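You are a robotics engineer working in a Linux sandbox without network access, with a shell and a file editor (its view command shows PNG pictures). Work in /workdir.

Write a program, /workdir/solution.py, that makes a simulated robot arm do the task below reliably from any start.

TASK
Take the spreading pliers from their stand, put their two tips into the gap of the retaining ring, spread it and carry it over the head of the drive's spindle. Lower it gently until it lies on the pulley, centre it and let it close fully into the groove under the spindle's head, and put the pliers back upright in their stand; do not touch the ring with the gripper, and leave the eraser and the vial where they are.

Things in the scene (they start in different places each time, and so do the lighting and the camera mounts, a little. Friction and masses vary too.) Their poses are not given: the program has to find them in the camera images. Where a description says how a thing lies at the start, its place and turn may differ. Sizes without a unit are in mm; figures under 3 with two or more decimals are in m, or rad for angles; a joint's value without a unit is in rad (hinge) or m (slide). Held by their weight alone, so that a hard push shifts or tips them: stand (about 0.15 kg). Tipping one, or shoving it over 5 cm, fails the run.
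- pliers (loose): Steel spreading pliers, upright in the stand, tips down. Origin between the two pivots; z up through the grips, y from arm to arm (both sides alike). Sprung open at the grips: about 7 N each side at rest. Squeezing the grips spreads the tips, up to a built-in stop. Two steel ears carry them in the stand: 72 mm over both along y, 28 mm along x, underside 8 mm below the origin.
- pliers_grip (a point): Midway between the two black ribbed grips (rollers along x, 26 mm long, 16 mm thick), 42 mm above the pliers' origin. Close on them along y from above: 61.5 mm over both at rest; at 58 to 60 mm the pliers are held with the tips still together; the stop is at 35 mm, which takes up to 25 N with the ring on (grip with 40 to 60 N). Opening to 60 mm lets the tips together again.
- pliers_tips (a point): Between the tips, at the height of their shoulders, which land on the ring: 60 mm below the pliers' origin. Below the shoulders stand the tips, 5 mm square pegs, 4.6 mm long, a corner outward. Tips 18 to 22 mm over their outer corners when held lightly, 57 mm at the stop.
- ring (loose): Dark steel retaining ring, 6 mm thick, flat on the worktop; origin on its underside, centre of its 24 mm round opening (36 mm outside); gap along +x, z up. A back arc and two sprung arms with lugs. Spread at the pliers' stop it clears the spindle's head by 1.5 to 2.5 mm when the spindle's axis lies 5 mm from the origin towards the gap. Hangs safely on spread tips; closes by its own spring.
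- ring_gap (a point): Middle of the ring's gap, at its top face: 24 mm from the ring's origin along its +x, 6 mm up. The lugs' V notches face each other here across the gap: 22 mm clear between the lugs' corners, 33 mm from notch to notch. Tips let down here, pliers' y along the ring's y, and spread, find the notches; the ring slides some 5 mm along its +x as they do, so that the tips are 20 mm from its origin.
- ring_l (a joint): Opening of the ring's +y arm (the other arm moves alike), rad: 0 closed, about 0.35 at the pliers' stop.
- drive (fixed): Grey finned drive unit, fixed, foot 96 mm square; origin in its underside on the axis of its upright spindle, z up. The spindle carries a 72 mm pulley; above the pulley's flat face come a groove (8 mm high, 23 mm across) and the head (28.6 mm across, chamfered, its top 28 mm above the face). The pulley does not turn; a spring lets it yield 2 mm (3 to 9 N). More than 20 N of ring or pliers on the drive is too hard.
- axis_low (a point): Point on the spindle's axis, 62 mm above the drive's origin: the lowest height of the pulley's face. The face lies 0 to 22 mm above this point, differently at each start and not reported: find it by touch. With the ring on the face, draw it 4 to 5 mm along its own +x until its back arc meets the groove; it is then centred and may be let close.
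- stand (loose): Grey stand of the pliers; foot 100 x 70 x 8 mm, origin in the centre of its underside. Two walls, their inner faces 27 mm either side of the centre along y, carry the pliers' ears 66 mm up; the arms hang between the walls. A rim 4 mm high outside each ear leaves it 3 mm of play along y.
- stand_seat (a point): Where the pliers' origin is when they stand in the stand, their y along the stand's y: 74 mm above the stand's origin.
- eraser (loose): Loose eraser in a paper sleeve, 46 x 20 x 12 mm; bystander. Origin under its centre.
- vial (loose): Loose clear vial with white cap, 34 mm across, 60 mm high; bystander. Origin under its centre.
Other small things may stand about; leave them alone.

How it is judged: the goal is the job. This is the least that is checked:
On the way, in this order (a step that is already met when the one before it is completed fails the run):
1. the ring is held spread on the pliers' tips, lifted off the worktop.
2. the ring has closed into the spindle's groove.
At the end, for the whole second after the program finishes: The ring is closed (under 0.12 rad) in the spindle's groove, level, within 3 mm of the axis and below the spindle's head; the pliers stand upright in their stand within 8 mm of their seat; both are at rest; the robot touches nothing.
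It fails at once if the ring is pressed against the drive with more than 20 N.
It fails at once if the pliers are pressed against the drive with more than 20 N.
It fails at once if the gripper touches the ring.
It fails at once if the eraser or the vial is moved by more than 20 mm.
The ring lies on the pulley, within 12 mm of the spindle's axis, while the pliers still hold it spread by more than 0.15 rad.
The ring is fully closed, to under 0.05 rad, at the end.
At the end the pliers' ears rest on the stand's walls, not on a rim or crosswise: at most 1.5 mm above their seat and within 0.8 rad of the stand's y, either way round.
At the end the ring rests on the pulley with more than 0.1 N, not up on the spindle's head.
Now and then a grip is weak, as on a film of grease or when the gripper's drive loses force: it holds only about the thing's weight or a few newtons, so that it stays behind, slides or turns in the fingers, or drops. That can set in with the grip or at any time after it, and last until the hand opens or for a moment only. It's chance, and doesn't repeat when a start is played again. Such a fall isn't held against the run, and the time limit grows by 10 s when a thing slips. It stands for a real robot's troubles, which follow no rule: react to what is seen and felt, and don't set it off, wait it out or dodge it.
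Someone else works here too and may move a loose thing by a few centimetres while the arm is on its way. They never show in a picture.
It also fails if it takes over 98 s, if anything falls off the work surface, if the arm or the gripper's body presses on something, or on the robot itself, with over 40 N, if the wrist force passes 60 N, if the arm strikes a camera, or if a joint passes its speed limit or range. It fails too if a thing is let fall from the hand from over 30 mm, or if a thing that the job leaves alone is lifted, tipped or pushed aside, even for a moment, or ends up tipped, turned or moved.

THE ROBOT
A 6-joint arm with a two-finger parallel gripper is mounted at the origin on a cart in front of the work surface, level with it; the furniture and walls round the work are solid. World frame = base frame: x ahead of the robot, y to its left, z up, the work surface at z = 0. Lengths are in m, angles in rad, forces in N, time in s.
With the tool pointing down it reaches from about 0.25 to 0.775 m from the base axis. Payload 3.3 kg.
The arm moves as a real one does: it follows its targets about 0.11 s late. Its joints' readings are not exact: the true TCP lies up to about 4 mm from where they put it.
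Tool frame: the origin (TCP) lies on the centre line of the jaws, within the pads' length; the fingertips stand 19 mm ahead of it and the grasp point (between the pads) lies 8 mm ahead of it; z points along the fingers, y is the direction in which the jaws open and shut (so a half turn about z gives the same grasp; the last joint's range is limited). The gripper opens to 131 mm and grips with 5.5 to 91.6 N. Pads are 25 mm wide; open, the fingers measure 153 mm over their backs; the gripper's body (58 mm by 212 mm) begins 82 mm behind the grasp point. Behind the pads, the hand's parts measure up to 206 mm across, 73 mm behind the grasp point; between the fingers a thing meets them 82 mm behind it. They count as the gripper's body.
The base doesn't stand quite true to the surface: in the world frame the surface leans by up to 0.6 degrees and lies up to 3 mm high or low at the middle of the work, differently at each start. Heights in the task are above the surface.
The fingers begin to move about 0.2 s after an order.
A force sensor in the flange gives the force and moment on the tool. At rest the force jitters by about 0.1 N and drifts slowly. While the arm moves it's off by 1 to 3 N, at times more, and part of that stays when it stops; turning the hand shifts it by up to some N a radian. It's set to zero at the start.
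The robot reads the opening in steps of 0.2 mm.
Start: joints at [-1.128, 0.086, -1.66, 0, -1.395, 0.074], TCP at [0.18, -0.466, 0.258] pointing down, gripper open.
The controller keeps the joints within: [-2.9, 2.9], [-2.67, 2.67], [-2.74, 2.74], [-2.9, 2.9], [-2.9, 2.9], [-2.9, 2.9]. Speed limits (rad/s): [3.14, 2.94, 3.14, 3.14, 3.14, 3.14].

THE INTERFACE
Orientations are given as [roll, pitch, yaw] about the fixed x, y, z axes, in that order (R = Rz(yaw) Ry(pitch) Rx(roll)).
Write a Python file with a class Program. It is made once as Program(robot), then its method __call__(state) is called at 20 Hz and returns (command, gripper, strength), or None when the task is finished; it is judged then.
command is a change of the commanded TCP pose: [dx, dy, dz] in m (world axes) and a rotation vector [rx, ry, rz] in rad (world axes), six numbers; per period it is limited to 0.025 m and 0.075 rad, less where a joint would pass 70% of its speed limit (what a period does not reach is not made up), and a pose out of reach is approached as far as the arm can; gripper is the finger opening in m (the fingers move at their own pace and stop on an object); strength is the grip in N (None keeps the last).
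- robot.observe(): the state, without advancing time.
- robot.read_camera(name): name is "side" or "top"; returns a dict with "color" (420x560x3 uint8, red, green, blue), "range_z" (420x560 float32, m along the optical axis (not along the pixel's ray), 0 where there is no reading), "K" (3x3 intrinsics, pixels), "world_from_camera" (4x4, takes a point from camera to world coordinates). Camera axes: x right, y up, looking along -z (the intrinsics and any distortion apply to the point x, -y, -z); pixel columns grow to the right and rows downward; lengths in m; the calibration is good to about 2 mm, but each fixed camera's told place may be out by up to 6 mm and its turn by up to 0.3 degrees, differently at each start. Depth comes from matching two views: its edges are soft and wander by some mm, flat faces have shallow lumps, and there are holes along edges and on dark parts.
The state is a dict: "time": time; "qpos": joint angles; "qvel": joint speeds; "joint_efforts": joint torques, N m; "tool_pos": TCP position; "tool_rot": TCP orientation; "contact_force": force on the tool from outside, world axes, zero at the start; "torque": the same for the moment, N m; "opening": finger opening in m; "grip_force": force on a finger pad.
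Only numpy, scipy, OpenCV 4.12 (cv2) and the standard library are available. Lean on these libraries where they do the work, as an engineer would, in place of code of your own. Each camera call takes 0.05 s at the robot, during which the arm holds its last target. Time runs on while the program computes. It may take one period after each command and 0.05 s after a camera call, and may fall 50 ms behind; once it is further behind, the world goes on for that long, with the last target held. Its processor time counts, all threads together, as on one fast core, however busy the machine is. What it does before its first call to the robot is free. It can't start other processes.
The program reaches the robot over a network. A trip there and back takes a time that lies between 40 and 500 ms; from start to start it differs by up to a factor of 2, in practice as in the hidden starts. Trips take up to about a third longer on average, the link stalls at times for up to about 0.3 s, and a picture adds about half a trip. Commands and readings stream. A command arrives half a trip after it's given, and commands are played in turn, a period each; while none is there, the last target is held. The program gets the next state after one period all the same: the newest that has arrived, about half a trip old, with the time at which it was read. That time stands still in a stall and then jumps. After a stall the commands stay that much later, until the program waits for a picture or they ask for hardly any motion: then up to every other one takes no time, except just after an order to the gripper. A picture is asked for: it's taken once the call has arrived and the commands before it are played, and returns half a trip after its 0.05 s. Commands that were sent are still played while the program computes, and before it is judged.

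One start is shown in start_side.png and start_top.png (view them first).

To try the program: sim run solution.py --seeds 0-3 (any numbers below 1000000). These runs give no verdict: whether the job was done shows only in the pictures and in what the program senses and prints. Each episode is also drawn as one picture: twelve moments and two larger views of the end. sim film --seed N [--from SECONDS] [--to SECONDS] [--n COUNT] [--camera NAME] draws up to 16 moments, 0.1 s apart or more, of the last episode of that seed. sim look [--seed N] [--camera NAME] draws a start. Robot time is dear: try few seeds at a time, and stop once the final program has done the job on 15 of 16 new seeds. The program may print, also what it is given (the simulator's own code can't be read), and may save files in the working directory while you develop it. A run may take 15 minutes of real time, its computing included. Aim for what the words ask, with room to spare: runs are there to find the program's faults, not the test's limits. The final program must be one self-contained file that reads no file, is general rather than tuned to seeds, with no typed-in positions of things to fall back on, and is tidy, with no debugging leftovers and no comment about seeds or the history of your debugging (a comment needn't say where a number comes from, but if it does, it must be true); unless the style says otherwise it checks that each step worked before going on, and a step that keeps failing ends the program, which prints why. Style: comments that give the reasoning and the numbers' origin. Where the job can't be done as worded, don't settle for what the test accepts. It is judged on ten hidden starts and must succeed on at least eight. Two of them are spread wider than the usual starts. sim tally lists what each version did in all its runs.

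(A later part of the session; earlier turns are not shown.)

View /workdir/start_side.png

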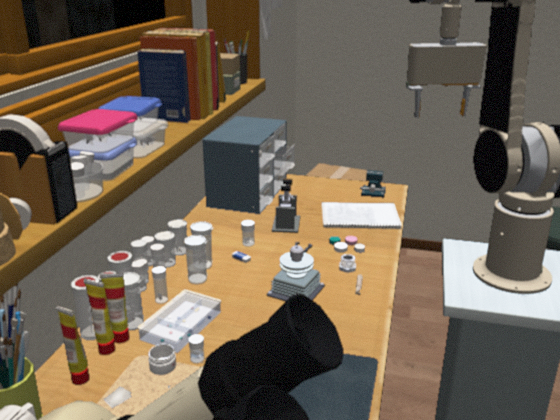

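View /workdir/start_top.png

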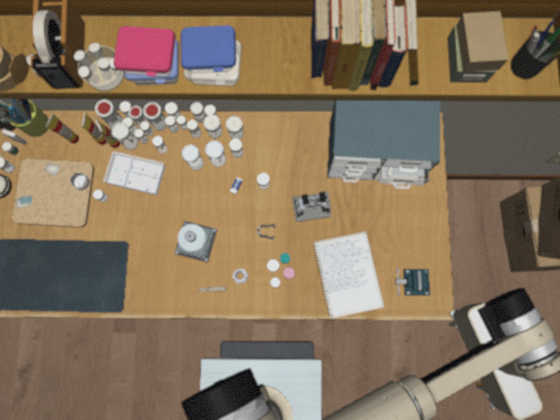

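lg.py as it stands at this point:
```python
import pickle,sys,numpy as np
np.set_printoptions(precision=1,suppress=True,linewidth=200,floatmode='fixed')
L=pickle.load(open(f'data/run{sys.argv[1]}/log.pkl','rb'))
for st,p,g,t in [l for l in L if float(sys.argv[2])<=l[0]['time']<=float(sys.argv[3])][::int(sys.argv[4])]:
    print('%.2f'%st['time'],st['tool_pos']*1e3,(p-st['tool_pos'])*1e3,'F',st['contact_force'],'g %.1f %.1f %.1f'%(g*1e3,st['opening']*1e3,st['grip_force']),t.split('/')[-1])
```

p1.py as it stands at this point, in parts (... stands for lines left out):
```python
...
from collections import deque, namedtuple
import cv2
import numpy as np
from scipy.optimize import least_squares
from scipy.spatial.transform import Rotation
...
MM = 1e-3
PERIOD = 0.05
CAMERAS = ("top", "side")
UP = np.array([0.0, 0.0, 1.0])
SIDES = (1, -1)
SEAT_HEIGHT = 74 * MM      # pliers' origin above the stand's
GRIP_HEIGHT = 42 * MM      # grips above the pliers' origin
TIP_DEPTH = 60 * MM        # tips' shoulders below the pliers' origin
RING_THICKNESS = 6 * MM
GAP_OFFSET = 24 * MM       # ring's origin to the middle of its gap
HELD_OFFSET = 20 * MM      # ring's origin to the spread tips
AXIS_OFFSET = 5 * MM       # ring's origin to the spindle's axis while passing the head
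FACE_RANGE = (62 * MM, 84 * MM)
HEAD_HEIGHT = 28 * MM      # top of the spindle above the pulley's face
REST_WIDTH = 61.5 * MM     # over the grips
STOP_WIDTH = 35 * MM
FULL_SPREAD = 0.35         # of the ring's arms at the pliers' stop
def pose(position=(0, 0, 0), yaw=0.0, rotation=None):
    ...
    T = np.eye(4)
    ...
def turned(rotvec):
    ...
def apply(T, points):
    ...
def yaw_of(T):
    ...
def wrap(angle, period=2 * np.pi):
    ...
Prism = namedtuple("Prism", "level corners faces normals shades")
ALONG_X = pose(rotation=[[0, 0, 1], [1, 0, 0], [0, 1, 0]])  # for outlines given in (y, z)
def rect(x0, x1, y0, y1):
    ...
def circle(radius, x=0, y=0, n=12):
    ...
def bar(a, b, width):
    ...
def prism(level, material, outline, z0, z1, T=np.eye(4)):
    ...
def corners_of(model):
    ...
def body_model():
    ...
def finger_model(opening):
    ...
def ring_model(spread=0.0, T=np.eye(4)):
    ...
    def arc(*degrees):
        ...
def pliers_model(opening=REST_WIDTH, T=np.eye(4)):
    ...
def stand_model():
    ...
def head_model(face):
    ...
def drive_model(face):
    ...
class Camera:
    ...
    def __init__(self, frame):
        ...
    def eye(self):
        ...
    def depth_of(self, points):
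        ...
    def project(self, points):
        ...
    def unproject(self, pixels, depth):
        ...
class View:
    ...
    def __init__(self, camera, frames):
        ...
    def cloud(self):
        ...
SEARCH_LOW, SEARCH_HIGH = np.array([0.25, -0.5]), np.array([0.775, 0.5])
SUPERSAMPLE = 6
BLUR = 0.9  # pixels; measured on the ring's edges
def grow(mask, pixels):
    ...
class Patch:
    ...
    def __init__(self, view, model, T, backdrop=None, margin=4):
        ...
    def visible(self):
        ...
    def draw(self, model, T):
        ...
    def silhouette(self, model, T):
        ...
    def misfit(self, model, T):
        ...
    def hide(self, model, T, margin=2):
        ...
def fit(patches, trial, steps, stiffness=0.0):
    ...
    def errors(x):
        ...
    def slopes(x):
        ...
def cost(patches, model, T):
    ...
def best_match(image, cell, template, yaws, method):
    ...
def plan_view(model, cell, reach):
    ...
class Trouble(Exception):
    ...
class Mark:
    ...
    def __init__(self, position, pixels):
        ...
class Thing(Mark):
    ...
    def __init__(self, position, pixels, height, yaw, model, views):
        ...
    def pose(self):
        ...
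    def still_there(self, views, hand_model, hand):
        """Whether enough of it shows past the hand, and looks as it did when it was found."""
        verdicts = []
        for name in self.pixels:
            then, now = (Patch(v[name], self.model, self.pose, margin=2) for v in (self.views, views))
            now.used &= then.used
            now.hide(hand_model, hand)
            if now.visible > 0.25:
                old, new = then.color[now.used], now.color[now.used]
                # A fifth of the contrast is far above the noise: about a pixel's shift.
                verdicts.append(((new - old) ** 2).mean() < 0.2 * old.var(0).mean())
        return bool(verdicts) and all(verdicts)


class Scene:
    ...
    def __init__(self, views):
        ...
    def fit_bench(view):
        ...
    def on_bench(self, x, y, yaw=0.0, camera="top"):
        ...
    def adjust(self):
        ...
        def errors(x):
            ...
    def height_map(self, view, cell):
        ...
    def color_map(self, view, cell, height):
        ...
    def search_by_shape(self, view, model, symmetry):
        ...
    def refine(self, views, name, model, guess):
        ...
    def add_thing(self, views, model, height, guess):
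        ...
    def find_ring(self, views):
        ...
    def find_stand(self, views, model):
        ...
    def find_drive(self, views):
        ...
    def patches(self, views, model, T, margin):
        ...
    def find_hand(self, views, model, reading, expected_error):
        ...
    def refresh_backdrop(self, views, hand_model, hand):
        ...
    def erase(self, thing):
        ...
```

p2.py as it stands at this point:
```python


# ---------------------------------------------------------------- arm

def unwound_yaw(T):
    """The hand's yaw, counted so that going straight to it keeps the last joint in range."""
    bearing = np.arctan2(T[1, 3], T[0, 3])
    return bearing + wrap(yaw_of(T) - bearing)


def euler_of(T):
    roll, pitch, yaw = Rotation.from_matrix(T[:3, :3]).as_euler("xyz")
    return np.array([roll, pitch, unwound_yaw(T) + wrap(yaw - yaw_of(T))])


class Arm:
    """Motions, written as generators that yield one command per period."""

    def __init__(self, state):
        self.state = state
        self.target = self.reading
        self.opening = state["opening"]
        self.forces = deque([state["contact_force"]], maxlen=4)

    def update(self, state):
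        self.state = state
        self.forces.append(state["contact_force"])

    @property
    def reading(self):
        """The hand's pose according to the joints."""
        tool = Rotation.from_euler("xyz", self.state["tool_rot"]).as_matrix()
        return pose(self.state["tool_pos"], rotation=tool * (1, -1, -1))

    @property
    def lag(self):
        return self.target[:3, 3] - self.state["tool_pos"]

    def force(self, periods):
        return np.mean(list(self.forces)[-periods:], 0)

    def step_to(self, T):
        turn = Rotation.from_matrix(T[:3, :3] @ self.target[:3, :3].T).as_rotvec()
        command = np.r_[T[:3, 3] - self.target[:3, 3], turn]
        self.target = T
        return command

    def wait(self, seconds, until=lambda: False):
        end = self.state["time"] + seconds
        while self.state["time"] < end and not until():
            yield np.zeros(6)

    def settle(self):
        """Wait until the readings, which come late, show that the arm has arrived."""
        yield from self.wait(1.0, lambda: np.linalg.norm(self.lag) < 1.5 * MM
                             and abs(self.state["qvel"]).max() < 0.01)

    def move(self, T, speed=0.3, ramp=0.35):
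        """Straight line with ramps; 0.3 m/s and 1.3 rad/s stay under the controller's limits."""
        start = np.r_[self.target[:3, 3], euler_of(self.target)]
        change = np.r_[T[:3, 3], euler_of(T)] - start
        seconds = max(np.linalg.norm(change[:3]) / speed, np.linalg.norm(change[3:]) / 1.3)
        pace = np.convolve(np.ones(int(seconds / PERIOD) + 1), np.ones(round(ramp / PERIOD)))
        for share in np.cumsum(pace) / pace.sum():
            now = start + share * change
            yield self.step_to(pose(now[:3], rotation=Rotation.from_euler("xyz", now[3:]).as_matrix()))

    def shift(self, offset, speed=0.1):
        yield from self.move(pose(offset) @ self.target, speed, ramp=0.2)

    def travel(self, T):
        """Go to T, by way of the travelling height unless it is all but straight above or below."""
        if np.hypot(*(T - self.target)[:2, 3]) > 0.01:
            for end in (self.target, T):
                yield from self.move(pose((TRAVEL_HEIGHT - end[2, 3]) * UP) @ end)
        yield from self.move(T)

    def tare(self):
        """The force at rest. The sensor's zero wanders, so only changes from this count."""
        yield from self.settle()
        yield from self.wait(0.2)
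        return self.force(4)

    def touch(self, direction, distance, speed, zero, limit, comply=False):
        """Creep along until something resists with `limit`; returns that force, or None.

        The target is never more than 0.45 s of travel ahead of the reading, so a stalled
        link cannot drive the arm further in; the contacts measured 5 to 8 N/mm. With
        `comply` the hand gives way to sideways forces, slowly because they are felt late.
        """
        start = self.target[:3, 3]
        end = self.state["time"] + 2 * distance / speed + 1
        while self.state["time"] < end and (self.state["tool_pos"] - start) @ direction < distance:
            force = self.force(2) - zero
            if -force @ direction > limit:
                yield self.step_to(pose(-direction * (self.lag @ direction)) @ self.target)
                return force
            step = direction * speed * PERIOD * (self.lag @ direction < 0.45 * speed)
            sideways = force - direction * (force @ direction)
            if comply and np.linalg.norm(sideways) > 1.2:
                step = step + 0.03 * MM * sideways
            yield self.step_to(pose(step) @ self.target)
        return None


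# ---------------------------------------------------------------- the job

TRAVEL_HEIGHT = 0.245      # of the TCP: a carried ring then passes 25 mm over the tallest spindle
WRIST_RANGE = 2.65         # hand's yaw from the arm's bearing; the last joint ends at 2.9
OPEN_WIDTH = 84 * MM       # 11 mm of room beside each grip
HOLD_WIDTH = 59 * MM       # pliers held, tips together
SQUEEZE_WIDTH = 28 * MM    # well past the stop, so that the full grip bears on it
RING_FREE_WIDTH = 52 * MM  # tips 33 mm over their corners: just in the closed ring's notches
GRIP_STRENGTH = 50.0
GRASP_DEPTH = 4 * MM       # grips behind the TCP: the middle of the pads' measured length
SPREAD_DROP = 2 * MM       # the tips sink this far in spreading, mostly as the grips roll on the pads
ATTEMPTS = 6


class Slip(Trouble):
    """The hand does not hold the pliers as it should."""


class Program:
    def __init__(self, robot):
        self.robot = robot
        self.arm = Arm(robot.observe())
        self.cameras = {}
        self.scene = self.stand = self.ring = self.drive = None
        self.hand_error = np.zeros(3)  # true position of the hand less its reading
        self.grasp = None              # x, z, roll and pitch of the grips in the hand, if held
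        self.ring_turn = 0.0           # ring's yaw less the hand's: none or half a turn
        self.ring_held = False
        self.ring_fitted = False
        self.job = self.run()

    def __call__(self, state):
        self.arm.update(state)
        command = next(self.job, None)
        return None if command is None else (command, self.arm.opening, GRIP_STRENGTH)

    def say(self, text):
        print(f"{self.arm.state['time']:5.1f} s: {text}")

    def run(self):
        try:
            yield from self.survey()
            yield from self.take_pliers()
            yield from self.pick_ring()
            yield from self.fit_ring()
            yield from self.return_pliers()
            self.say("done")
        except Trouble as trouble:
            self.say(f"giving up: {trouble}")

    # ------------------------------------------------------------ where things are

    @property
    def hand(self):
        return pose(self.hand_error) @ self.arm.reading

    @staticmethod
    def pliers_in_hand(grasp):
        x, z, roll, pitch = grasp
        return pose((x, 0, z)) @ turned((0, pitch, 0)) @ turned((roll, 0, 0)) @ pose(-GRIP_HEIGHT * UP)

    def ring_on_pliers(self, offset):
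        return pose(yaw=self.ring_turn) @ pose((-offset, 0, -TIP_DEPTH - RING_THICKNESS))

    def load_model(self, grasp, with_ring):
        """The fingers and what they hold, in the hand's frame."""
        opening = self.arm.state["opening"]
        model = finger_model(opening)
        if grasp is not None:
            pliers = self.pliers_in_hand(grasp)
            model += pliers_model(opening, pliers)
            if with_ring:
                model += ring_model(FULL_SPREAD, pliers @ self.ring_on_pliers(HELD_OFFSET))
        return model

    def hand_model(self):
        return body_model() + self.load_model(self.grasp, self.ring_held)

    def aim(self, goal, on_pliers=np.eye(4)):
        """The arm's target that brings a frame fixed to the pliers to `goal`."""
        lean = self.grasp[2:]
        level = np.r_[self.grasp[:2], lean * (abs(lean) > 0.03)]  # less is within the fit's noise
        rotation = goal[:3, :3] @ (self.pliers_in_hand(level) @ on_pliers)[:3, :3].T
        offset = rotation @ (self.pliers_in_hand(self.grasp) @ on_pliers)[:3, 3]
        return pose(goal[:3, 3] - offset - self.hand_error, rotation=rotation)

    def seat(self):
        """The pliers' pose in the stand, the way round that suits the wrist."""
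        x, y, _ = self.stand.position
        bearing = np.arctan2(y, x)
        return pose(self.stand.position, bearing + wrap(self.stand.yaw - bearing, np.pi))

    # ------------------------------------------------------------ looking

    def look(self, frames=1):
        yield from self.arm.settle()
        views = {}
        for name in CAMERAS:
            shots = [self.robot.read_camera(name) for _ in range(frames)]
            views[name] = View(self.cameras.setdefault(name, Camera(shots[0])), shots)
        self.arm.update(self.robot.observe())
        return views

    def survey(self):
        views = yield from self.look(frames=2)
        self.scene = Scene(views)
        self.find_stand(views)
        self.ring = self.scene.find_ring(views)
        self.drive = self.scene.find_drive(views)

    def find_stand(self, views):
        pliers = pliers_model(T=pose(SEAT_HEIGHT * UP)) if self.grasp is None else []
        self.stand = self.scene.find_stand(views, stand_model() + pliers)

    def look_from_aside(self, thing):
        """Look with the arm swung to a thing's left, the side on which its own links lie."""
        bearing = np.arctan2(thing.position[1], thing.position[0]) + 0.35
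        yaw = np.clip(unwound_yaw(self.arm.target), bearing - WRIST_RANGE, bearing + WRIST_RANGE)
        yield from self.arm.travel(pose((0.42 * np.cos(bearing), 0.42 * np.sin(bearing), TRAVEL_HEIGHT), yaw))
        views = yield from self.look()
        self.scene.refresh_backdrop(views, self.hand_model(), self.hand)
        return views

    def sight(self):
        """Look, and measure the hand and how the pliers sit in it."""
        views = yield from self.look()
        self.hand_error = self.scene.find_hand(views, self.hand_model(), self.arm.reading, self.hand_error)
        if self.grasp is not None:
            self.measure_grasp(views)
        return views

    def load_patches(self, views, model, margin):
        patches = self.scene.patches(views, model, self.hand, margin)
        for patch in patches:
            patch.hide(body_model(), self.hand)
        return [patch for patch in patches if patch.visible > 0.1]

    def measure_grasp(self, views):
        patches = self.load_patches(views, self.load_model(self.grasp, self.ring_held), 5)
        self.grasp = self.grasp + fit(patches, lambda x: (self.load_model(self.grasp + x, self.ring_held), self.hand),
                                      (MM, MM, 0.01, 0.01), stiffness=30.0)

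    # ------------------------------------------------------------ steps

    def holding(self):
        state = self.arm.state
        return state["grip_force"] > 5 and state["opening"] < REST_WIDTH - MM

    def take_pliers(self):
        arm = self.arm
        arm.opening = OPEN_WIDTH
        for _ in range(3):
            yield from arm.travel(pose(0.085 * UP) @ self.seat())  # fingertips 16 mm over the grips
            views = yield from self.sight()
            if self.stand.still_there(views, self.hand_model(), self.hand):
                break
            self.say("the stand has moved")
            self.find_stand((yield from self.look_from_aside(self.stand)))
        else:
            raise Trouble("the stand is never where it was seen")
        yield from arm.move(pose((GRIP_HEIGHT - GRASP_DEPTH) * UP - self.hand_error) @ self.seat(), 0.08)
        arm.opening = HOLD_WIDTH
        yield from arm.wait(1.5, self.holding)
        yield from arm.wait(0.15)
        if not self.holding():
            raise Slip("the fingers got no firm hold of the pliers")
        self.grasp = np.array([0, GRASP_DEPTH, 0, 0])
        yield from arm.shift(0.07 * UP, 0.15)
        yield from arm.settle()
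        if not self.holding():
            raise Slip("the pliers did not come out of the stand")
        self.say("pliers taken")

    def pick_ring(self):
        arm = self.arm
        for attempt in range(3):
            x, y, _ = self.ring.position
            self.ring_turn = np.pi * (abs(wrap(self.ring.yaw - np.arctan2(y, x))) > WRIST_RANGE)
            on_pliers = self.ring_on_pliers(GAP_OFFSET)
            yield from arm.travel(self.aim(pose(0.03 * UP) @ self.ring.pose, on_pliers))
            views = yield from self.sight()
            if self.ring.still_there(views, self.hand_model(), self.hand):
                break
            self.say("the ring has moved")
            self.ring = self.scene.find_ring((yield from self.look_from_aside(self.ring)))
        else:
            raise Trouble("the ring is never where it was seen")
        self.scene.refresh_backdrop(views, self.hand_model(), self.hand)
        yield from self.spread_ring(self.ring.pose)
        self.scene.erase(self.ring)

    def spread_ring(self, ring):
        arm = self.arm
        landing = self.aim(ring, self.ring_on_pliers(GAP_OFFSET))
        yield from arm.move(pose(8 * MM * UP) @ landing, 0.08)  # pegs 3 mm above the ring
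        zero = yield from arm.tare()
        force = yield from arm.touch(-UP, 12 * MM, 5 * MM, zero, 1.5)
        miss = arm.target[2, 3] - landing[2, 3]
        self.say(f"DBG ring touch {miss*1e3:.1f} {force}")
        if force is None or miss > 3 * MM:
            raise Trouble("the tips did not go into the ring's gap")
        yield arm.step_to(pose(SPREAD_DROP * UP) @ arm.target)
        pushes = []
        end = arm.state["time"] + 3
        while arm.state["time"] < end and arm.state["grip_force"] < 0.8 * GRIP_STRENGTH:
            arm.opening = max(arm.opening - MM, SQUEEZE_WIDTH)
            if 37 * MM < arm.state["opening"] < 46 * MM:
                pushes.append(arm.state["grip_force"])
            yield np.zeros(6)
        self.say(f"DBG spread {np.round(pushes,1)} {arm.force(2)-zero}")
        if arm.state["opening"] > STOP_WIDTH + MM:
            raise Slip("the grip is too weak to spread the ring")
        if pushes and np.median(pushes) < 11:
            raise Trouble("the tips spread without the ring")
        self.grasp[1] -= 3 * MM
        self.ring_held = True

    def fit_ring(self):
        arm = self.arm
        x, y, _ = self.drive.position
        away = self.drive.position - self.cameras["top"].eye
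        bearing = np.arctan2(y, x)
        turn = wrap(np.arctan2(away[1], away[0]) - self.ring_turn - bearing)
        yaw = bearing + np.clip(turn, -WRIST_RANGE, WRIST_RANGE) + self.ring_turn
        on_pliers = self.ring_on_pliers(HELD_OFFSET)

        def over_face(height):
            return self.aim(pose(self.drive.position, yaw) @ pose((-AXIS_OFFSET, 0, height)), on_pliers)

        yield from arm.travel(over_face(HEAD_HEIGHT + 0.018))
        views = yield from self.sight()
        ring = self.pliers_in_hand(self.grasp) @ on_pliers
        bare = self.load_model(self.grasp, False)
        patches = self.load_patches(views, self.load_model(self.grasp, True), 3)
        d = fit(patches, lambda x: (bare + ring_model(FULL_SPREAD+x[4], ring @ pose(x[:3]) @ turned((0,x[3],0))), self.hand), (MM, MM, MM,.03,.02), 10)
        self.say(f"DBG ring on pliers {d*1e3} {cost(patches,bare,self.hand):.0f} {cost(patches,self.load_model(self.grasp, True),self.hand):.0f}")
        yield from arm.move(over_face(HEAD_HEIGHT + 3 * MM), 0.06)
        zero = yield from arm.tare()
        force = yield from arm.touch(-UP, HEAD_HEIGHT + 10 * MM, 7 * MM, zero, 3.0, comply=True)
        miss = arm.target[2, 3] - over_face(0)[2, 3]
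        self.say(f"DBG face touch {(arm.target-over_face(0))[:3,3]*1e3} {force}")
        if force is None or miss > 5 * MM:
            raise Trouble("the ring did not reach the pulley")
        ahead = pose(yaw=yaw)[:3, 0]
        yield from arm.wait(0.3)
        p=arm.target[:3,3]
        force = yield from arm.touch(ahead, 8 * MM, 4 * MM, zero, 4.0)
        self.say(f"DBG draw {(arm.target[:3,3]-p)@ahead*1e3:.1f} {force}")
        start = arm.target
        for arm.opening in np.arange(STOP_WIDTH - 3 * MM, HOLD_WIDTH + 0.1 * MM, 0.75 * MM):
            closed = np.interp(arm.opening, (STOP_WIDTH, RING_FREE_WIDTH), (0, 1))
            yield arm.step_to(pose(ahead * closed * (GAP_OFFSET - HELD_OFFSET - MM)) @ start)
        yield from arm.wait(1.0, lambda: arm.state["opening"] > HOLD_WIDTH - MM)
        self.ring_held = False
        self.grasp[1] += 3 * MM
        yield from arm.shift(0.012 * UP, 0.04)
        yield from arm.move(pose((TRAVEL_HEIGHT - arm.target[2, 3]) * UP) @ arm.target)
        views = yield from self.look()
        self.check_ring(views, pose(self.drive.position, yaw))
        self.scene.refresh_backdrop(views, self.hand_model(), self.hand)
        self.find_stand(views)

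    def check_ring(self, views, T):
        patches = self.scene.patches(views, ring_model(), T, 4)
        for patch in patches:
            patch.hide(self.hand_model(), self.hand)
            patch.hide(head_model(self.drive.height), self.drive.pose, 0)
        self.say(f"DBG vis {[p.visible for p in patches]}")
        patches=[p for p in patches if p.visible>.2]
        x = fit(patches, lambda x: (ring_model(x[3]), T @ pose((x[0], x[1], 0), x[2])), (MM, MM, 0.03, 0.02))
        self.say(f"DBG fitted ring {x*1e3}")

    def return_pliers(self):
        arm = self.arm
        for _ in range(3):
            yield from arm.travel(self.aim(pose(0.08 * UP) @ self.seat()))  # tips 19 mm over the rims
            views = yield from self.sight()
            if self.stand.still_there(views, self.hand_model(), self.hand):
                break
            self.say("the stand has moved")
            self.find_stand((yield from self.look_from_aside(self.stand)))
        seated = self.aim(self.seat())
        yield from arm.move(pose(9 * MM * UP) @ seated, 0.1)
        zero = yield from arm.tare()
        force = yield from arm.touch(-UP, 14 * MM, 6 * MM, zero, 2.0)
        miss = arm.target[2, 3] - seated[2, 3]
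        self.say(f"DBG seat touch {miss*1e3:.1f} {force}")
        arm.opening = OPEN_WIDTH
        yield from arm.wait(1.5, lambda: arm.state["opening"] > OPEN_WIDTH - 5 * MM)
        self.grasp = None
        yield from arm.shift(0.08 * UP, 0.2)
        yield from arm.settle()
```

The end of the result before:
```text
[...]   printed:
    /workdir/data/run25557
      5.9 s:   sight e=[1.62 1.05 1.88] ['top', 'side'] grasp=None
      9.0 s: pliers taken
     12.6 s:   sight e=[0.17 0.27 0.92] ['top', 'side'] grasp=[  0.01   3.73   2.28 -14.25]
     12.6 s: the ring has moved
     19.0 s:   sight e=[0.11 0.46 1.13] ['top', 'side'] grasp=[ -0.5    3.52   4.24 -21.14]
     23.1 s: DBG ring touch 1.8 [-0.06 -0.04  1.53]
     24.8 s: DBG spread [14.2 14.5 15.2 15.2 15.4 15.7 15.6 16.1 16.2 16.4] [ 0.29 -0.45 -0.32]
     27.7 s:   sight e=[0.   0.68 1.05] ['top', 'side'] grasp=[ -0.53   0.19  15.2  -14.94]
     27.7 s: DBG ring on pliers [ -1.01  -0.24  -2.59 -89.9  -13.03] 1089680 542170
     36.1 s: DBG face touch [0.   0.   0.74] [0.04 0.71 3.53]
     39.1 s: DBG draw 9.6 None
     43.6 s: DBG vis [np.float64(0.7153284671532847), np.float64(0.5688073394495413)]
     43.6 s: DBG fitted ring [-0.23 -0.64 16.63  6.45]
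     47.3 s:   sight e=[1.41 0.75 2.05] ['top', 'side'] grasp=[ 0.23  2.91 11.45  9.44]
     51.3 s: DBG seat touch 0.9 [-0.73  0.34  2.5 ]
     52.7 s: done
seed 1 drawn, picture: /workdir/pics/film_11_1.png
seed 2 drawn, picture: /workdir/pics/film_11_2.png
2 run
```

```bash
cd /workdir; python3 lg.py 25557 28 42.5 3; cat > crop.py <<'E'
import pickle,sys,glob
from p1 import *
# crop.py run h idx...
r=[];h=int(sys.argv[2])
for k in sys.argv[3:]:
    f,st=pickle.load(open(glob.glob(f'data/run{sys.argv[1]}/{int(k):03d}_*')[0],'rb'))
    u,w=Camera(f).project(st['tool_pos']-.09*UP).astype(int)
    r.append(cv2.resize(cv2.getRectSubPix(f['color'],(2*h+1,2*h+1),(int(u),int(w)))[...,::-1],(400,400),interpolation=cv2.INTER_CUBIC))
r+=[0*r[0]]*(-len(r)%4)
cv2.imwrite('pics/z.png',np.vstack([np.hstack(r[i:i+4]) for i in range(0,len(r),4)]))
E
python3 crop.py 28375 45 6 7 10 11; cp pics/z.png pics/z1.png;  python3 crop.py 25557 35 12 13 14 15; python3 -c "
import cv2,numpy as np
cv2.imwrite('pics/z.png',np.vstack([cv2.imread(f'pics/{n}.png') for n in('z1','z')]))"
```

View /workdir/pics/z.png

```text
30.16 [555.5 214.3 227.8] [ 0.0  0.2 -0.8] F [-1.6  2.3 -1.8] g 28.0 32.2 50.1 move
30.31 [555.5 214.3 227.7] [ 0.3 -0.0 -3.9] F [-1.5  1.8 -2.0] g 28.0 32.2 50.1 move
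30.47 [556.2 214.6 225.9] [ 0.1 -0.7 -8.2] F [-1.4  1.9 -1.6] g 28.0 32.2 50.1 move
30.62 [556.2 214.6 220.2] [ 0.6 -0.9 -6.7] F [-1.8  2.2 -2.1] g 28.0 32.2 50.1 move
30.63 [556.2 214.6 219.4] [ 0.7 -1.0 -7.0] F [-1.9  2.1 -2.1] g 28.0 32.2 50.1 wait
30.91 [556.2 214.6 213.5] [ 0.7 -1.0 -1.1] F [-1.3  2.1 -2.1] g 28.0 32.2 50.1 wait
31.06 [556.5 214.8 213.4] [ 0.4 -1.1 -1.1] F [-1.2  2.3 -2.1] g 28.0 32.2 50.1 wait
31.21 [556.7 214.2 213.1] [ 0.1 -0.5 -0.7] F [-1.4  2.0 -2.1] g 28.0 32.2 50.1 wait
31.37 [556.8 213.7 213.0] [ 0.0 -0.0 -0.6] F [-1.2  2.4 -2.0] g 28.0 32.2 50.1 wait
31.52 [556.9 213.5 213.0] [-0.1  0.1 -1.7] F [-1.1  2.2 -2.2] g 28.0 32.2 50.1 touch
31.67 [557.0 213.5 212.4] [-0.2  0.2 -2.2] F [-1.0  2.2 -1.9] g 28.0 32.2 50.1 touch
31.82 [556.8 213.4 211.0] [ 0.0  0.2 -1.8] F [-1.0  2.3 -2.1] g 28.0 32.2 50.1 touch
31.96 [556.9 213.4 210.1] [-0.0  0.2 -1.9] F [-1.3  2.6 -2.3] g 28.0 32.2 50.1 touch
32.12 [556.9 213.4 209.1] [-0.1  0.2 -1.9] F [-1.6  2.4 -2.3] g 28.0 32.2 50.1 touch
32.26 [556.9 213.4 208.1] [-0.0  0.2 -2.0] F [-1.4  2.5 -2.1] g 28.0 32.2 50.1 touch
32.42 [556.9 213.4 207.0] [-0.0  0.2 -1.9] F [-1.3  2.4 -2.0] g 28.0 32.2 50.1 touch
32.54 [556.9 213.4 206.1] [-0.1  0.2 -2.1] F [-1.6  2.3 -1.9] g 28.0 32.2 50.1 touch
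32.70 [556.9 213.4 205.0] [-0.0  0.2 -2.1] F [-1.7  2.3 -1.9] g 28.0 32.2 50.1 touch
32.86 [556.9 213.4 204.0] [-0.1  0.2 -2.1] F [-1.5  2.3 -1.8] g 28.0 32.2 50.1 touch
33.01 [556.9 213.4 203.0] [-0.0  0.2 -2.1] F [-1.3  1.9 -2.1] g 28.0 32.2 50.1 touch
33.17 [556.9 213.4 201.8] [-0.0  0.2 -2.1] F [-1.6  2.3 -1.9] g 28.0 32.2 50.1 touch
33.32 [556.9 213.4 200.8] [-0.0  0.2 -2.1] F [-1.6  2.4 -2.1] g 28.0 32.2 50.1 touch
33.47 [556.9 213.4 199.8] [-0.0  0.2 -2.1] F [-1.4  2.2 -1.9] g 28.0 32.2 50.1 touch
33.60 [556.9 213.4 198.8] [-0.0  0.2 -2.2] F [-1.5  2.5 -1.8] g 28.0 32.2 50.1 touch
33.76 [556.9 213.4 197.7] [-0.1  0.2 -2.1] F [-1.6  1.9 -1.8] g 28.0 32.2 50.1 touch
33.92 [556.9 213.4 196.6] [-0.0  0.2 -2.1] F [-1.6  2.0 -2.0] g 28.0 32.2 50.1 touch
34.05 [556.9 213.4 195.7] [-0.1  0.2 -2.2] F [-1.2  2.1 -1.9] g 28.0 32.2 50.1 touch
34.22 [556.9 213.4 194.5] [-0.0  0.2 -2.1] F [-1.1  2.3 -2.2] g 28.0 32.2 50.1 touch
34.37 [556.9 213.4 193.4] [-0.0  0.2 -2.1] F [-1.3  2.4 -1.9] g 28.0 32.2 50.1 touch
34.47 [556.9 213.4 192.7] [-0.0  0.2 -2.4] F [-1.0  2.2 -2.1] g 28.0 32.2 50.1 touch
34.65 [556.9 213.4 191.5] [-0.0  0.2 -2.2] F [-1.2  2.2 -2.2] g 28.0 32.2 50.1 touch
34.82 [556.9 213.4 190.5] [-0.1  0.2 -2.2] F [-1.3  2.1 -2.1] g 28.0 32.2 50.1 touch
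34.95 [556.9 213.4 189.6] [-0.0  0.2 -2.4] F [-1.4  2.2 -2.1] g 28.0 32.2 50.1 touch
35.11 [556.9 213.4 188.4] [-0.1  0.2 -2.3] F [-1.3  2.2 -2.2] g 28.0 32.2 50.1 touch
35.27 [556.9 213.4 187.3] [-0.1  0.2 -2.2] F [-1.2  2.1 -1.9] g 28.0 32.2 50.1 touch
35.41 [556.9 213.4 186.3] [-0.1  0.2 -2.3] F [-1.3  2.2 -2.0] g 28.0 32.2 50.1 touch
35.56 [556.9 213.4 185.3] [-0.1  0.2 -2.3] F [-1.3  2.2 -1.9] g 28.0 32.2 50.1 touch
35.71 [557.0 213.5 184.3] [-0.1  0.2 -2.4] F [-1.0  2.6 -1.6] g 28.0 32.2 50.1 touch
35.86 [557.0 213.5 183.3] [-0.2  0.1 -2.4] F [-0.7  2.8 -1.0] g 28.0 32.2 50.1 touch
36.01 [557.1 213.5 182.4] [-0.2  0.1 -2.5] F [-0.8  2.8  1.0] g 28.0 32.2 50.0 touch
36.17 [557.2 213.5 181.6] [-0.3  0.1  0.6] F [-1.4  3.0  3.0] g 28.0 32.2 49.9 wait
36.31 [557.2 213.5 180.9] [-0.3  0.1  1.2] F [-1.5  2.9  5.0] g 28.0 32.2 49.9 wait
36.46 [557.2 213.6 180.9] [-0.3  0.1  1.2] F [-1.5  2.6  5.0] g 28.0 32.2 49.9 wait
36.61 [557.0 213.4 180.9] [0.3 0.6 1.2] F [-0.4  2.5  4.7] g 28.0 32.2 49.9 touch
36.77 [556.8 213.2 181.2] [1.0 1.2 0.9] F [-0.4  2.9  3.6] g 28.0 32.2 49.9 touch
36.92 [557.2 213.5 182.4] [ 1.0  1.4 -0.2] F [-1.4  3.0  0.6] g 28.0 32.2 50.0 touch
37.06 [557.6 213.7 182.5] [ 1.0  1.6 -0.4] F [-2.2  3.3  0.2] g 28.0 32.2 50.0 touch
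37.20 [558.2 213.9 182.4] [ 0.7  1.6 -0.2] F [-3.2  3.0  0.4] g 28.0 32.2 50.0 touch
37.36 [558.7 214.2 182.4] [ 0.6  1.8 -0.2] F [-3.1  2.7  0.7] g 28.0 32.2 50.0 touch
37.51 [559.3 214.4 182.4] [ 0.4  2.0 -0.3] F [-3.1  1.9  0.3] g 28.0 32.2 50.0 touch
37.59 [559.7 214.6 182.5] [ 0.5  2.2 -0.3] F [-2.9  1.5  0.4] g 28.0 32.2 50.0 touch
37.82 [560.3 215.5 182.5] [-0.1  1.3 -0.4] F [-1.9  0.8  0.3] g 28.0 32.2 50.0 touch
37.96 [560.3 216.0 182.6] [ 0.4  1.2 -0.5] F [-1.9  0.7  0.5] g 28.0 32.2 50.0 touch
38.12 [560.5 216.6 182.6] [ 0.5  1.1 -0.4] F [-1.6  0.8 -0.5] g 28.0 32.2 50.0 touch
38.27 [560.7 217.0 182.6] [ 0.7  1.1 -0.4] F [-2.2  0.5 -0.0] g 28.0 32.2 50.0 touch
38.42 [561.1 217.4 182.5] [ 0.8  1.1 -0.4] F [-2.3  0.6  0.0] g 28.0 32.2 50.0 touch
38.56 [561.5 217.8 182.5] [ 0.8  1.1 -0.4] F [-2.5  1.1  0.1] g 28.0 32.2 50.0 touch
38.71 [562.0 218.2 182.6] [ 0.8  1.1 -0.4] F [-2.7  0.8  0.1] g 28.0 32.2 50.0 touch
38.86 [562.4 218.6 182.5] [ 0.8  1.1 -0.4] F [-2.9  0.9  0.1] g 28.0 32.2 50.0 touch
39.01 [562.8 218.9 182.5] [ 0.9  1.2 -0.4] F [-3.0  0.6  0.3] g 28.0 32.2 50.0 touch
39.17 [563.2 219.3 182.5] [ 0.6  1.0 -0.3] F [-3.5 -0.1  0.0] g 32.8 32.2 50.0 fit_ring
39.32 [563.5 219.7 182.4] [ 0.3  0.6 -0.3] F [-4.1 -0.6  0.2] g 35.0 32.2 50.1 fit_ring
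39.45 [563.6 219.8 182.4] [ 0.5  0.8 -0.3] F [-4.0 -1.1  0.3] g 37.3 32.2 50.1 fit_ring
39.59 [563.8 220.0 182.6] [ 0.6  0.8 -0.5] F [-2.7  0.9 -0.5] g 39.5 33.5 16.5 fit_ring
39.76 [564.2 220.5 182.8] [ 0.4  0.6 -0.7] F [-2.9  1.6  0.1] g 41.8 36.0 14.6 fit_ring
39.92 [564.6 220.8 182.8] [ 0.3  0.6 -0.6] F [-2.8  1.9  0.1] g 44.0 38.4 13.4 fit_ring
40.05 [565.0 221.0 182.7] [ 0.3  0.6 -0.6] F [-2.9  1.8  0.4] g 46.3 40.4 12.7 fit_ring
40.21 [565.3 221.3 182.6] [ 0.2  0.7 -0.5] F [-2.4  1.6  0.2] g 48.5 42.6 12.0 fit_ring
40.36 [565.7 221.5 182.6] [ 0.1  0.7 -0.4] F [-2.3  1.7  0.1] g 50.8 44.8 11.4 fit_ring
40.52 [565.7 221.8 182.5] [ 0.2  0.5 -0.4] F [-2.1  1.7 -0.3] g 53.0 47.3 10.9 fit_ring
40.66 [565.8 222.1 182.3] [ 0.1  0.3 -0.2] F [-2.3  2.2 -1.9] g 55.3 49.5 10.6 fit_ring
40.81 [566.0 222.1 182.3] [-0.0  0.2 -0.2] F [-1.7  1.8 -1.7] g 57.5 51.7 7.5 fit_ring
40.96 [566.1 222.2 182.4] [-0.1  0.1 -0.3] F [-1.5  2.0 -1.7] g 59.0 53.9 7.3 wait
41.11 [566.1 222.2 182.4] [-0.1  0.1 -0.3] F [-1.6  2.1 -1.8] g 59.0 56.2 7.2 wait
41.26 [566.1 222.2 182.4] [-0.1  0.1 -0.3] F [-1.5  2.1 -1.7] g 59.0 58.4 7.0 wait
41.40 [566.1 222.2 182.4] [-0.1  0.1  2.3] F [-1.5  2.2 -1.5] g 59.0 59.1 7.0 move
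41.56 [565.8 222.1 182.5] [0.1 0.3 7.4] F [-1.5  1.8 -1.9] g 59.0 59.1 7.0 move
41.71 [565.6 222.0 184.2] [0.3 0.3 9.5] F [-1.5  2.3 -1.8] g 59.0 59.1 7.0 move
41.85 [565.7 222.0 187.9] [ 0.3  0.3 11.6] F [-1.5  2.2 -2.3] g 59.0 59.1 7.0 move
42.02 [566.0 222.2 193.6] [-0.1  0.2 26.0] F [-1.5  2.5 -1.7] g 59.0 59.3 7.0 move
42.16 [565.2 221.8 201.0] [ 0.7  0.5 38.6] F [-1.2  2.0 -3.2] g 59.0 59.3 7.0 move
42.31 [565.9 222.2 222.1] [ 0.0  0.2 22.9] F [-1.2  2.3 -1.1] g 59.0 59.3 7.0 wait
42.47 [567.0 222.6 243.0] [-1.0 -0.3  2.0] F [-1.4  2.1 -0.6] g 59.0 59.3 7.0 wait
```

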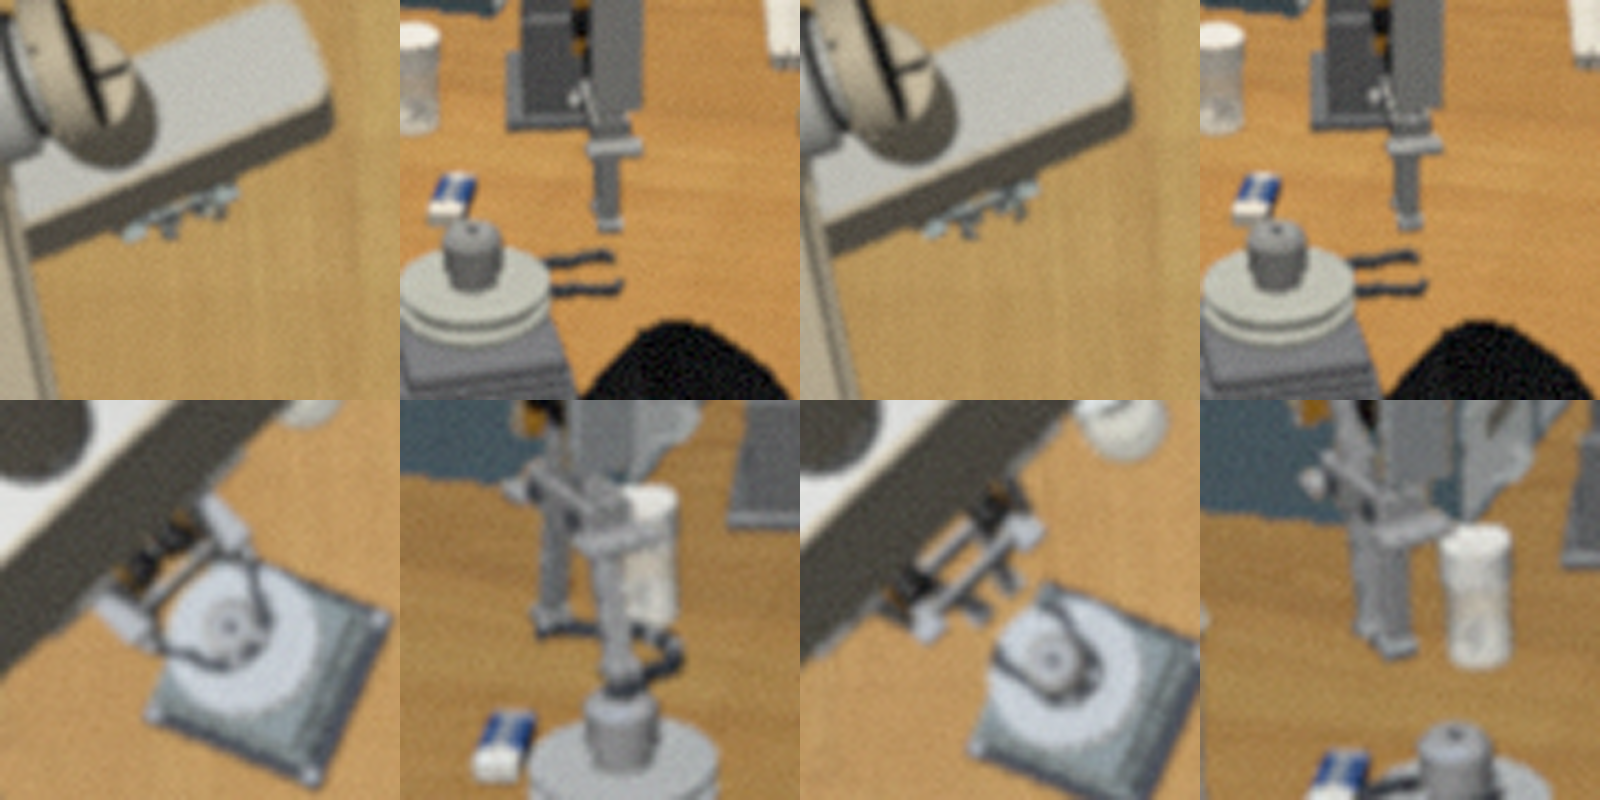

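```bash
cd /workdir; python3 - <<'E'
s=open('p1.py').read()
s=s.replace('''        """Whether enough of it shows past the hand, and looks as it did when it was found."""
        verdicts = []
        for name in self.pixels:''','''        """Whether it looks as it did when it was found; None if too little of it shows."""
        verdicts = []
        for name in CAMERAS:''').replace("return bool(verdicts) and all(verdicts)","return all(verdicts) if verdicts else None")
open('p1.py','w').write(s)
s=open('p2.py').read()
s=s.replace('''            if self.ring.still_there(views, self.hand_model(), self.hand):
                break
            self.say("the ring has moved")''','''            there = self.ring.still_there(views, self.hand_model(), self.hand)
            if there or (there is None and attempt):
                break
            self.say(f"the ring has moved {there}")''').replace("arm.touch(ahead, 8 * MM","arm.touch(ahead, 5 * MM")
open('p2.py','w').write(s)
E
rm -r data/run*; cat p1.py p2.py dev.py > try.py; sim run try.py --seeds 4-11
```

```text
seed 4: ran (16.04 s, 2.23 s of it while the program computed)
  peaks (forces smoothed over 0.04 s; joint_speed as a share of its limit): {'wrist_N': 10.72, 'joint_speed': 0.2}
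  printed:
    /workdir/data/run28217
      5.4 s:   sight e=[ 0.49  1.01 -1.49] ['top', 'side'] grasp=None
      8.3 s: pliers taken
     11.3 s:   sight e=[-0.18  0.89 -0.77] ['top', 'side'] grasp=[-0.27  3.48  2.04  4.76]
     14.7 s: DBG ring touch 3.1 [0.03 0.01 2.6 ]
     14.7 s: giving up: the tips did not go into the ring's gap
seed 5: ran (47.74 s, 8.18 s of it while the program computed)
  peaks (forces smoothed over 0.04 s; joint_speed as a share of its limit): {'wrist_N': 22.52, 'joint_speed': 0.19}
  printed:
    /workdir/data/run24742
      6.7 s:   sight e=[ 0.4   1.21 -0.31] ['top', 'side'] grasp=None
      9.8 s: pliers taken
     12.7 s:   sight e=[-0.26  0.89  0.14] ['top', 'side'] grasp=[-0.01  2.42  1.6  -2.83]
     16.3 s: DBG ring touch 1.2 [-0.27 -0.05  2.29]
     18.2 s: DBG spread [23.3 18.5 19.4 20.8 20.9 21.5 21.5 21.9 21.8] [ 0.41  0.01 -0.17]
     21.4 s:   sight e=[-0.9   1.27  0.32] ['top', 'side'] grasp=[ -0.62   1.28 -10.98   5.16]
     21.4 s: DBG ring on pliers [ -0.81  -0.34  -0.62 -27.29 -19.02] 1269970 460879
     30.2 s: DBG face touch [ 0.    0.   -0.63] [-0.56  0.06  3.5 ]
     32.2 s: DBG draw 3.7 [-3.29 -2.44 12.19]
     36.2 s: DBG vis [np.float64(0.6791044776119403), np.float64(0.5428571428571428)]
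     36.2 s: DBG fitted ring [-9.03  0.03 11.67 26.88]
     40.4 s:   sight e=[ 0.89  0.18 -0.23] ['top', 'side'] grasp=[-0.78  4.97 -5.16 14.27]
     44.9 s: DBG seat touch 0.3 [-0.52 -0.7   2.63]
     46.3 s: done
seed 6: ran (51.18 s, 9.41 s of it while the program computed)
  peaks (forces smoothed over 0.04 s; joint_speed as a share of its limit): {'wrist_N': 21.69, 'joint_speed': 0.5}
  printed:
    /workdir/data/run26545
      5.2 s:   sight e=[-0.04  2.35  0.68] ['top', 'side'] grasp=None
      8.1 s: pliers taken
     11.4 s:   sight e=[-0.47  0.84 -0.  ] ['top', 'side'] grasp=[0.6  2.91 6.58 4.08]
     15.9 s: DBG ring touch 1.8 [0.12 0.19 1.99]
     17.9 s: DBG spread [20.5 20.3 20.6 20.  20.3 20.5 20.5 20.5] [ 0.4   0.3  -0.68]
     21.6 s:   sight e=[-1.38  0.23  0.19] ['top', 'side'] grasp=[ 0.3   1.25 12.42 14.84]
     21.6 s: DBG ring on pliers [ -1.04  -0.24  -1.06 -41.5  -18.27] 1370223 643615
     32.9 s: DBG face touch [0. 0. 0.] [-0.42  0.71  3.52]
     34.9 s: DBG draw 6.2 None
     39.6 s: DBG vis [np.float64(0.7028985507246377), np.float64(0.5344827586206896)]
     39.6 s: DBG fitted ring [ -2.41  -0.22 -19.28  -1.54]
     43.8 s:   sight e=[0.6  1.81 0.67] ['top', 'side'] grasp=[ 0.3   4.25 12.42 14.84]
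     47.9 s: DBG seat touch -0.2 [-0.58  0.58  3.5 ]
     49.8 s: done
seed 7: ran (47.79 s, 7.08 s of it while the program computed)
  peaks (forces smoothed over 0.04 s; joint_speed as a share of its limit): {'wrist_N': 19.74, 'joint_speed': 0.51}
  printed:
    /workdir/data/run26589
      5.2 s:   sight e=[0.13 1.75 0.26] ['top', 'side'] grasp=None
      8.1 s: pliers taken
     12.1 s:   sight e=[-0.48  0.66 -0.09] ['top', 'side'] grasp=[ 0.89  2.9  12.67 -1.08]
     16.0 s: DBG ring touch 1.3 [-0.39  0.04  2.44]
     17.8 s: DBG spread [19.8 20.  20.6 21.5 22.  22.  22.1 22.1 21.8] [ 0.09 -0.4  -0.35]
     22.0 s:   sight e=[-1.63  0.54  0.15] ['top', 'side'] grasp=[-0.69  1.38 23.34  2.24]
     22.0 s: DBG ring on pliers [ -1.05  -0.08  -0.56 -24.29 -22.83] 1562510 778612
     30.5 s: DBG face touch [0.  0.  0.8] [-0.86  0.91  3.27]
     32.5 s: DBG draw 6.0 None
     36.2 s: DBG vis [np.float64(0.5958904109589042), np.float64(0.5868544600938967)]
     36.2 s: DBG fitted ring [ -2.68  -0.14 -78.39  -0.64]
     40.1 s:   sight e=[1.26 1.05 0.14] ['top', 'side'] grasp=[-1.    4.45 25.93 12.83]
     44.9 s: DBG seat touch -0.3 [-0.5   0.66  2.96]
     46.4 s: done
seed 8: ran (52.33 s, 7.83 s of it while the program computed)
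  peaks (forces smoothed over 0.04 s; joint_speed as a share of its limit): {'wrist_N': 15.24, 'joint_speed': 0.35}; upsets: ['ring was moved 16 mm at 5.4 s']
  printed:
    /workdir/data/run25245
      6.0 s:   sight e=[-0.03  0.97  0.83] ['top', 'side'] grasp=None
      9.1 s: pliers taken
     12.3 s:   sight e=[-0.43  0.46  0.74] ['top', 'side'] grasp=[-0.26  2.52 -4.62 -2.58]
     12.3 s: the ring has moved False
     18.9 s:   sight e=[-0.54  0.53  0.85] ['top', 'side'] grasp=[-0.54  2.43 -2.07 -8.44]
     22.5 s: DBG ring touch 1.1 [-0.14  0.37  2.31]
     24.3 s: DBG spread [17.  17.6 17.7 18.2 18.6 18.8 19.3 19.5 19.6 19.8] [ 0.44  0.57 -0.1 ]
     27.2 s:   sight e=[-0.52  0.3   0.7 ] ['top', 'side'] grasp=[ -0.32   0.18 -32.61  -6.19]
     27.2 s: DBG ring on pliers [ -0.83  -0.22  -0.58 -34.6  -26.44] 1221518 501505
     35.8 s: DBG face touch [ 0.    0.   -2.49] [-0.91  0.72  3.37]
     37.6 s: DBG draw 6.0 None
     41.5 s: DBG vis [np.float64(0.6190476190476191), np.float64(0.5862068965517241)]
     41.5 s: DBG fitted ring [-1.43  0.4  15.28 -0.85]
     45.1 s:   sight e=[0.41 0.49 0.43] ['top', 'side'] grasp=[ -0.37   3.29 -34.31 -14.37]
     49.5 s: DBG seat touch -0.5 [-0.34  1.14  3.64]
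     50.9 s: done
seed 9: ran (56.77 s, 8.32 s of it while the program computed)
  peaks (forces smoothed over 0.04 s; joint_speed as a share of its limit): {'wrist_N': 23.19, 'joint_speed': 0.49}; upsets: ['ring was moved 22 mm at 6.9 s']
  printed:
    /workdir/data/run25379
      5.9 s:   sight e=[3.27 3.23 0.75] ['top', 'side'] grasp=None
      9.0 s: pliers taken
     13.1 s:   sight e=[0.48 1.28 0.7 ] ['top', 'side'] grasp=[-0.71  2.68 -3.55 19.58]
     13.1 s: the ring has moved False
     19.5 s:   sight e=[0.54 1.36 0.91] ['top', 'side'] grasp=[-0.74  2.62 -2.19 19.79]
     23.2 s: DBG ring touch 2.8 [-0.47 -0.25  1.97]
     25.0 s: DBG spread [17.8 18.  18.4 19.2 19.4 19.7 20.4 21.1 21.2] [4.62 0.15 8.89]
     28.1 s:   sight e=[0.18 1.08 0.85] ['top', 'side'] grasp=[ -0.78   0.28 -24.5   14.6 ]
     28.1 s: DBG ring on pliers [ -0.74  -0.22  -0.88 -42.63 -19.12] 992272 498387
     37.7 s: DBG face touch [ 0.    0.   -0.72] [0.04 0.12 3.02]
     41.5 s: DBG draw 5.8 None
     46.3 s: DBG vis [np.float64(0.6474820143884892), np.float64(0.5610859728506787)]
     46.3 s: DBG fitted ring [-7.96 -0.15 39.59 24.43]
     49.6 s:   sight e=[1.21 0.72 0.39] ['top', 'side'] grasp=[ -0.35   3.89 -23.48  31.07]
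     53.9 s: DBG seat touch 0.0 [-0.47 -0.41  3.89]
     55.3 s: done
seed 10: ran (47.23 s, 6.17 s of it while the program computed)
  peaks (forces smoothed over 0.04 s; joint_speed as a share of its limit): {'wrist_N': 23.23, 'joint_speed': 0.36}
  printed:
    /workdir/data/run27106
      6.1 s:   sight e=[ 0.26  2.42 -0.86] ['top', 'side'] grasp=None
      9.1 s: pliers taken
     12.6 s:   sight e=[-0.67  1.79 -0.68] ['top', 'side'] grasp=[-0.19  3.09  0.78  5.19]
     16.2 s: DBG ring touch 1.3 [-0.32 -0.38  2.83]
     18.0 s: DBG spread [19.2 19.2 18.7 19.3 19.6 19.7 19.8 20.  20.2] [ 1.1  -0.55 -0.19]
     20.8 s:   sight e=[-0.27  1.67 -0.09] ['top', 'side'] grasp=[ 0.07  0.82 -3.18  9.99]
     20.8 s: DBG ring on pliers [ -0.88  -0.08  -0.33 -21.   -22.81] 856899 247004
     29.4 s: DBG face touch [ 0.    0.   -1.09] [-0.38 -0.2   4.01]
     31.6 s: DBG draw 4.7 [-1.95 -4.14  9.57]
     36.3 s: DBG vis [np.float64(0.7007299270072993), np.float64(0.5495049504950495)]
     36.3 s: DBG fitted ring [-8.48 -0.27 36.35 26.96]
     40.0 s:   sight e=[ 0.78  0.61 -0.43] ['top', 'side'] grasp=[-0.08  3.65 -5.08 25.69]
     44.4 s: DBG seat touch -0.5 [-0.36 -0.55  2.59]
     45.8 s: done
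seed 11: ran (44.88 s, 6.62 s of it while the program computed)
  peaks (forces smoothed over 0.04 s; joint_speed as a share of its limit): {'wrist_N': 10.39, 'joint_speed': 0.36}
  printed:
    /workdir/data/run24383
      4.8 s:   sight e=[0.63 2.25 2.87] ['top', 'side'] grasp=None
      8.1 s: pliers taken
     10.8 s:   sight e=[2.06 1.38 0.47] ['top', 'side'] grasp=[  5.24   2.97   9.31 -33.46]
     15.1 s: DBG ring touch 0.7 [-0.13 -0.09  1.57]
     17.1 s: DBG spread [14.9 15.4 15.9 16.3 16.9 17.5 17.9 18.4 19. ] [-0.2  -0.13 -0.69]
     20.2 s:   sight e=[0.5  1.38 1.66] ['top', 'side'] grasp=[  6.08  -0.11  -1.76 -26.4 ]
     20.2 s: DBG ring on pliers [  2.47  -0.17  -0.44 -88.79  37.12] 782325 426061
     28.9 s: DBG face touch [ 0.    0.   -1.86] [ 0.17 -0.01  3.21]
     30.7 s: DBG draw 6.0 None
     34.5 s: DBG vis [np.float64(0.5620437956204379), np.float64(0.5472636815920398)]
     34.5 s: DBG fitted ring [ 0.27  0.36 -9.17  4.42]
     37.8 s:   sight e=[-0.21  1.61  2.29] ['top', 'side'] grasp=[  6.16   1.38   0.4  -50.39]
     42.1 s: DBG seat touch -0.9 [-0.73 -0.51  3.05]
     43.5 s: done
seed 4 drawn, picture: /workdir/pics/film_19_4.png
seed 5 drawn, picture: /workdir/pics/film_19_5.png
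seed 6 drawn, picture: /workdir/pics/film_19_6.png
seed 7 drawn, picture: /workdir/pics/film_19_7.png
seed 8 drawn, picture: /workdir/pics/film_19_8.png
seed 9 drawn, picture: /workdir/pics/film_19_9.png
seed 10 drawn, picture: /workdir/pics/film_19_10.png
seed 11 drawn, picture: /workdir/pics/film_19_11.png
8 run
```

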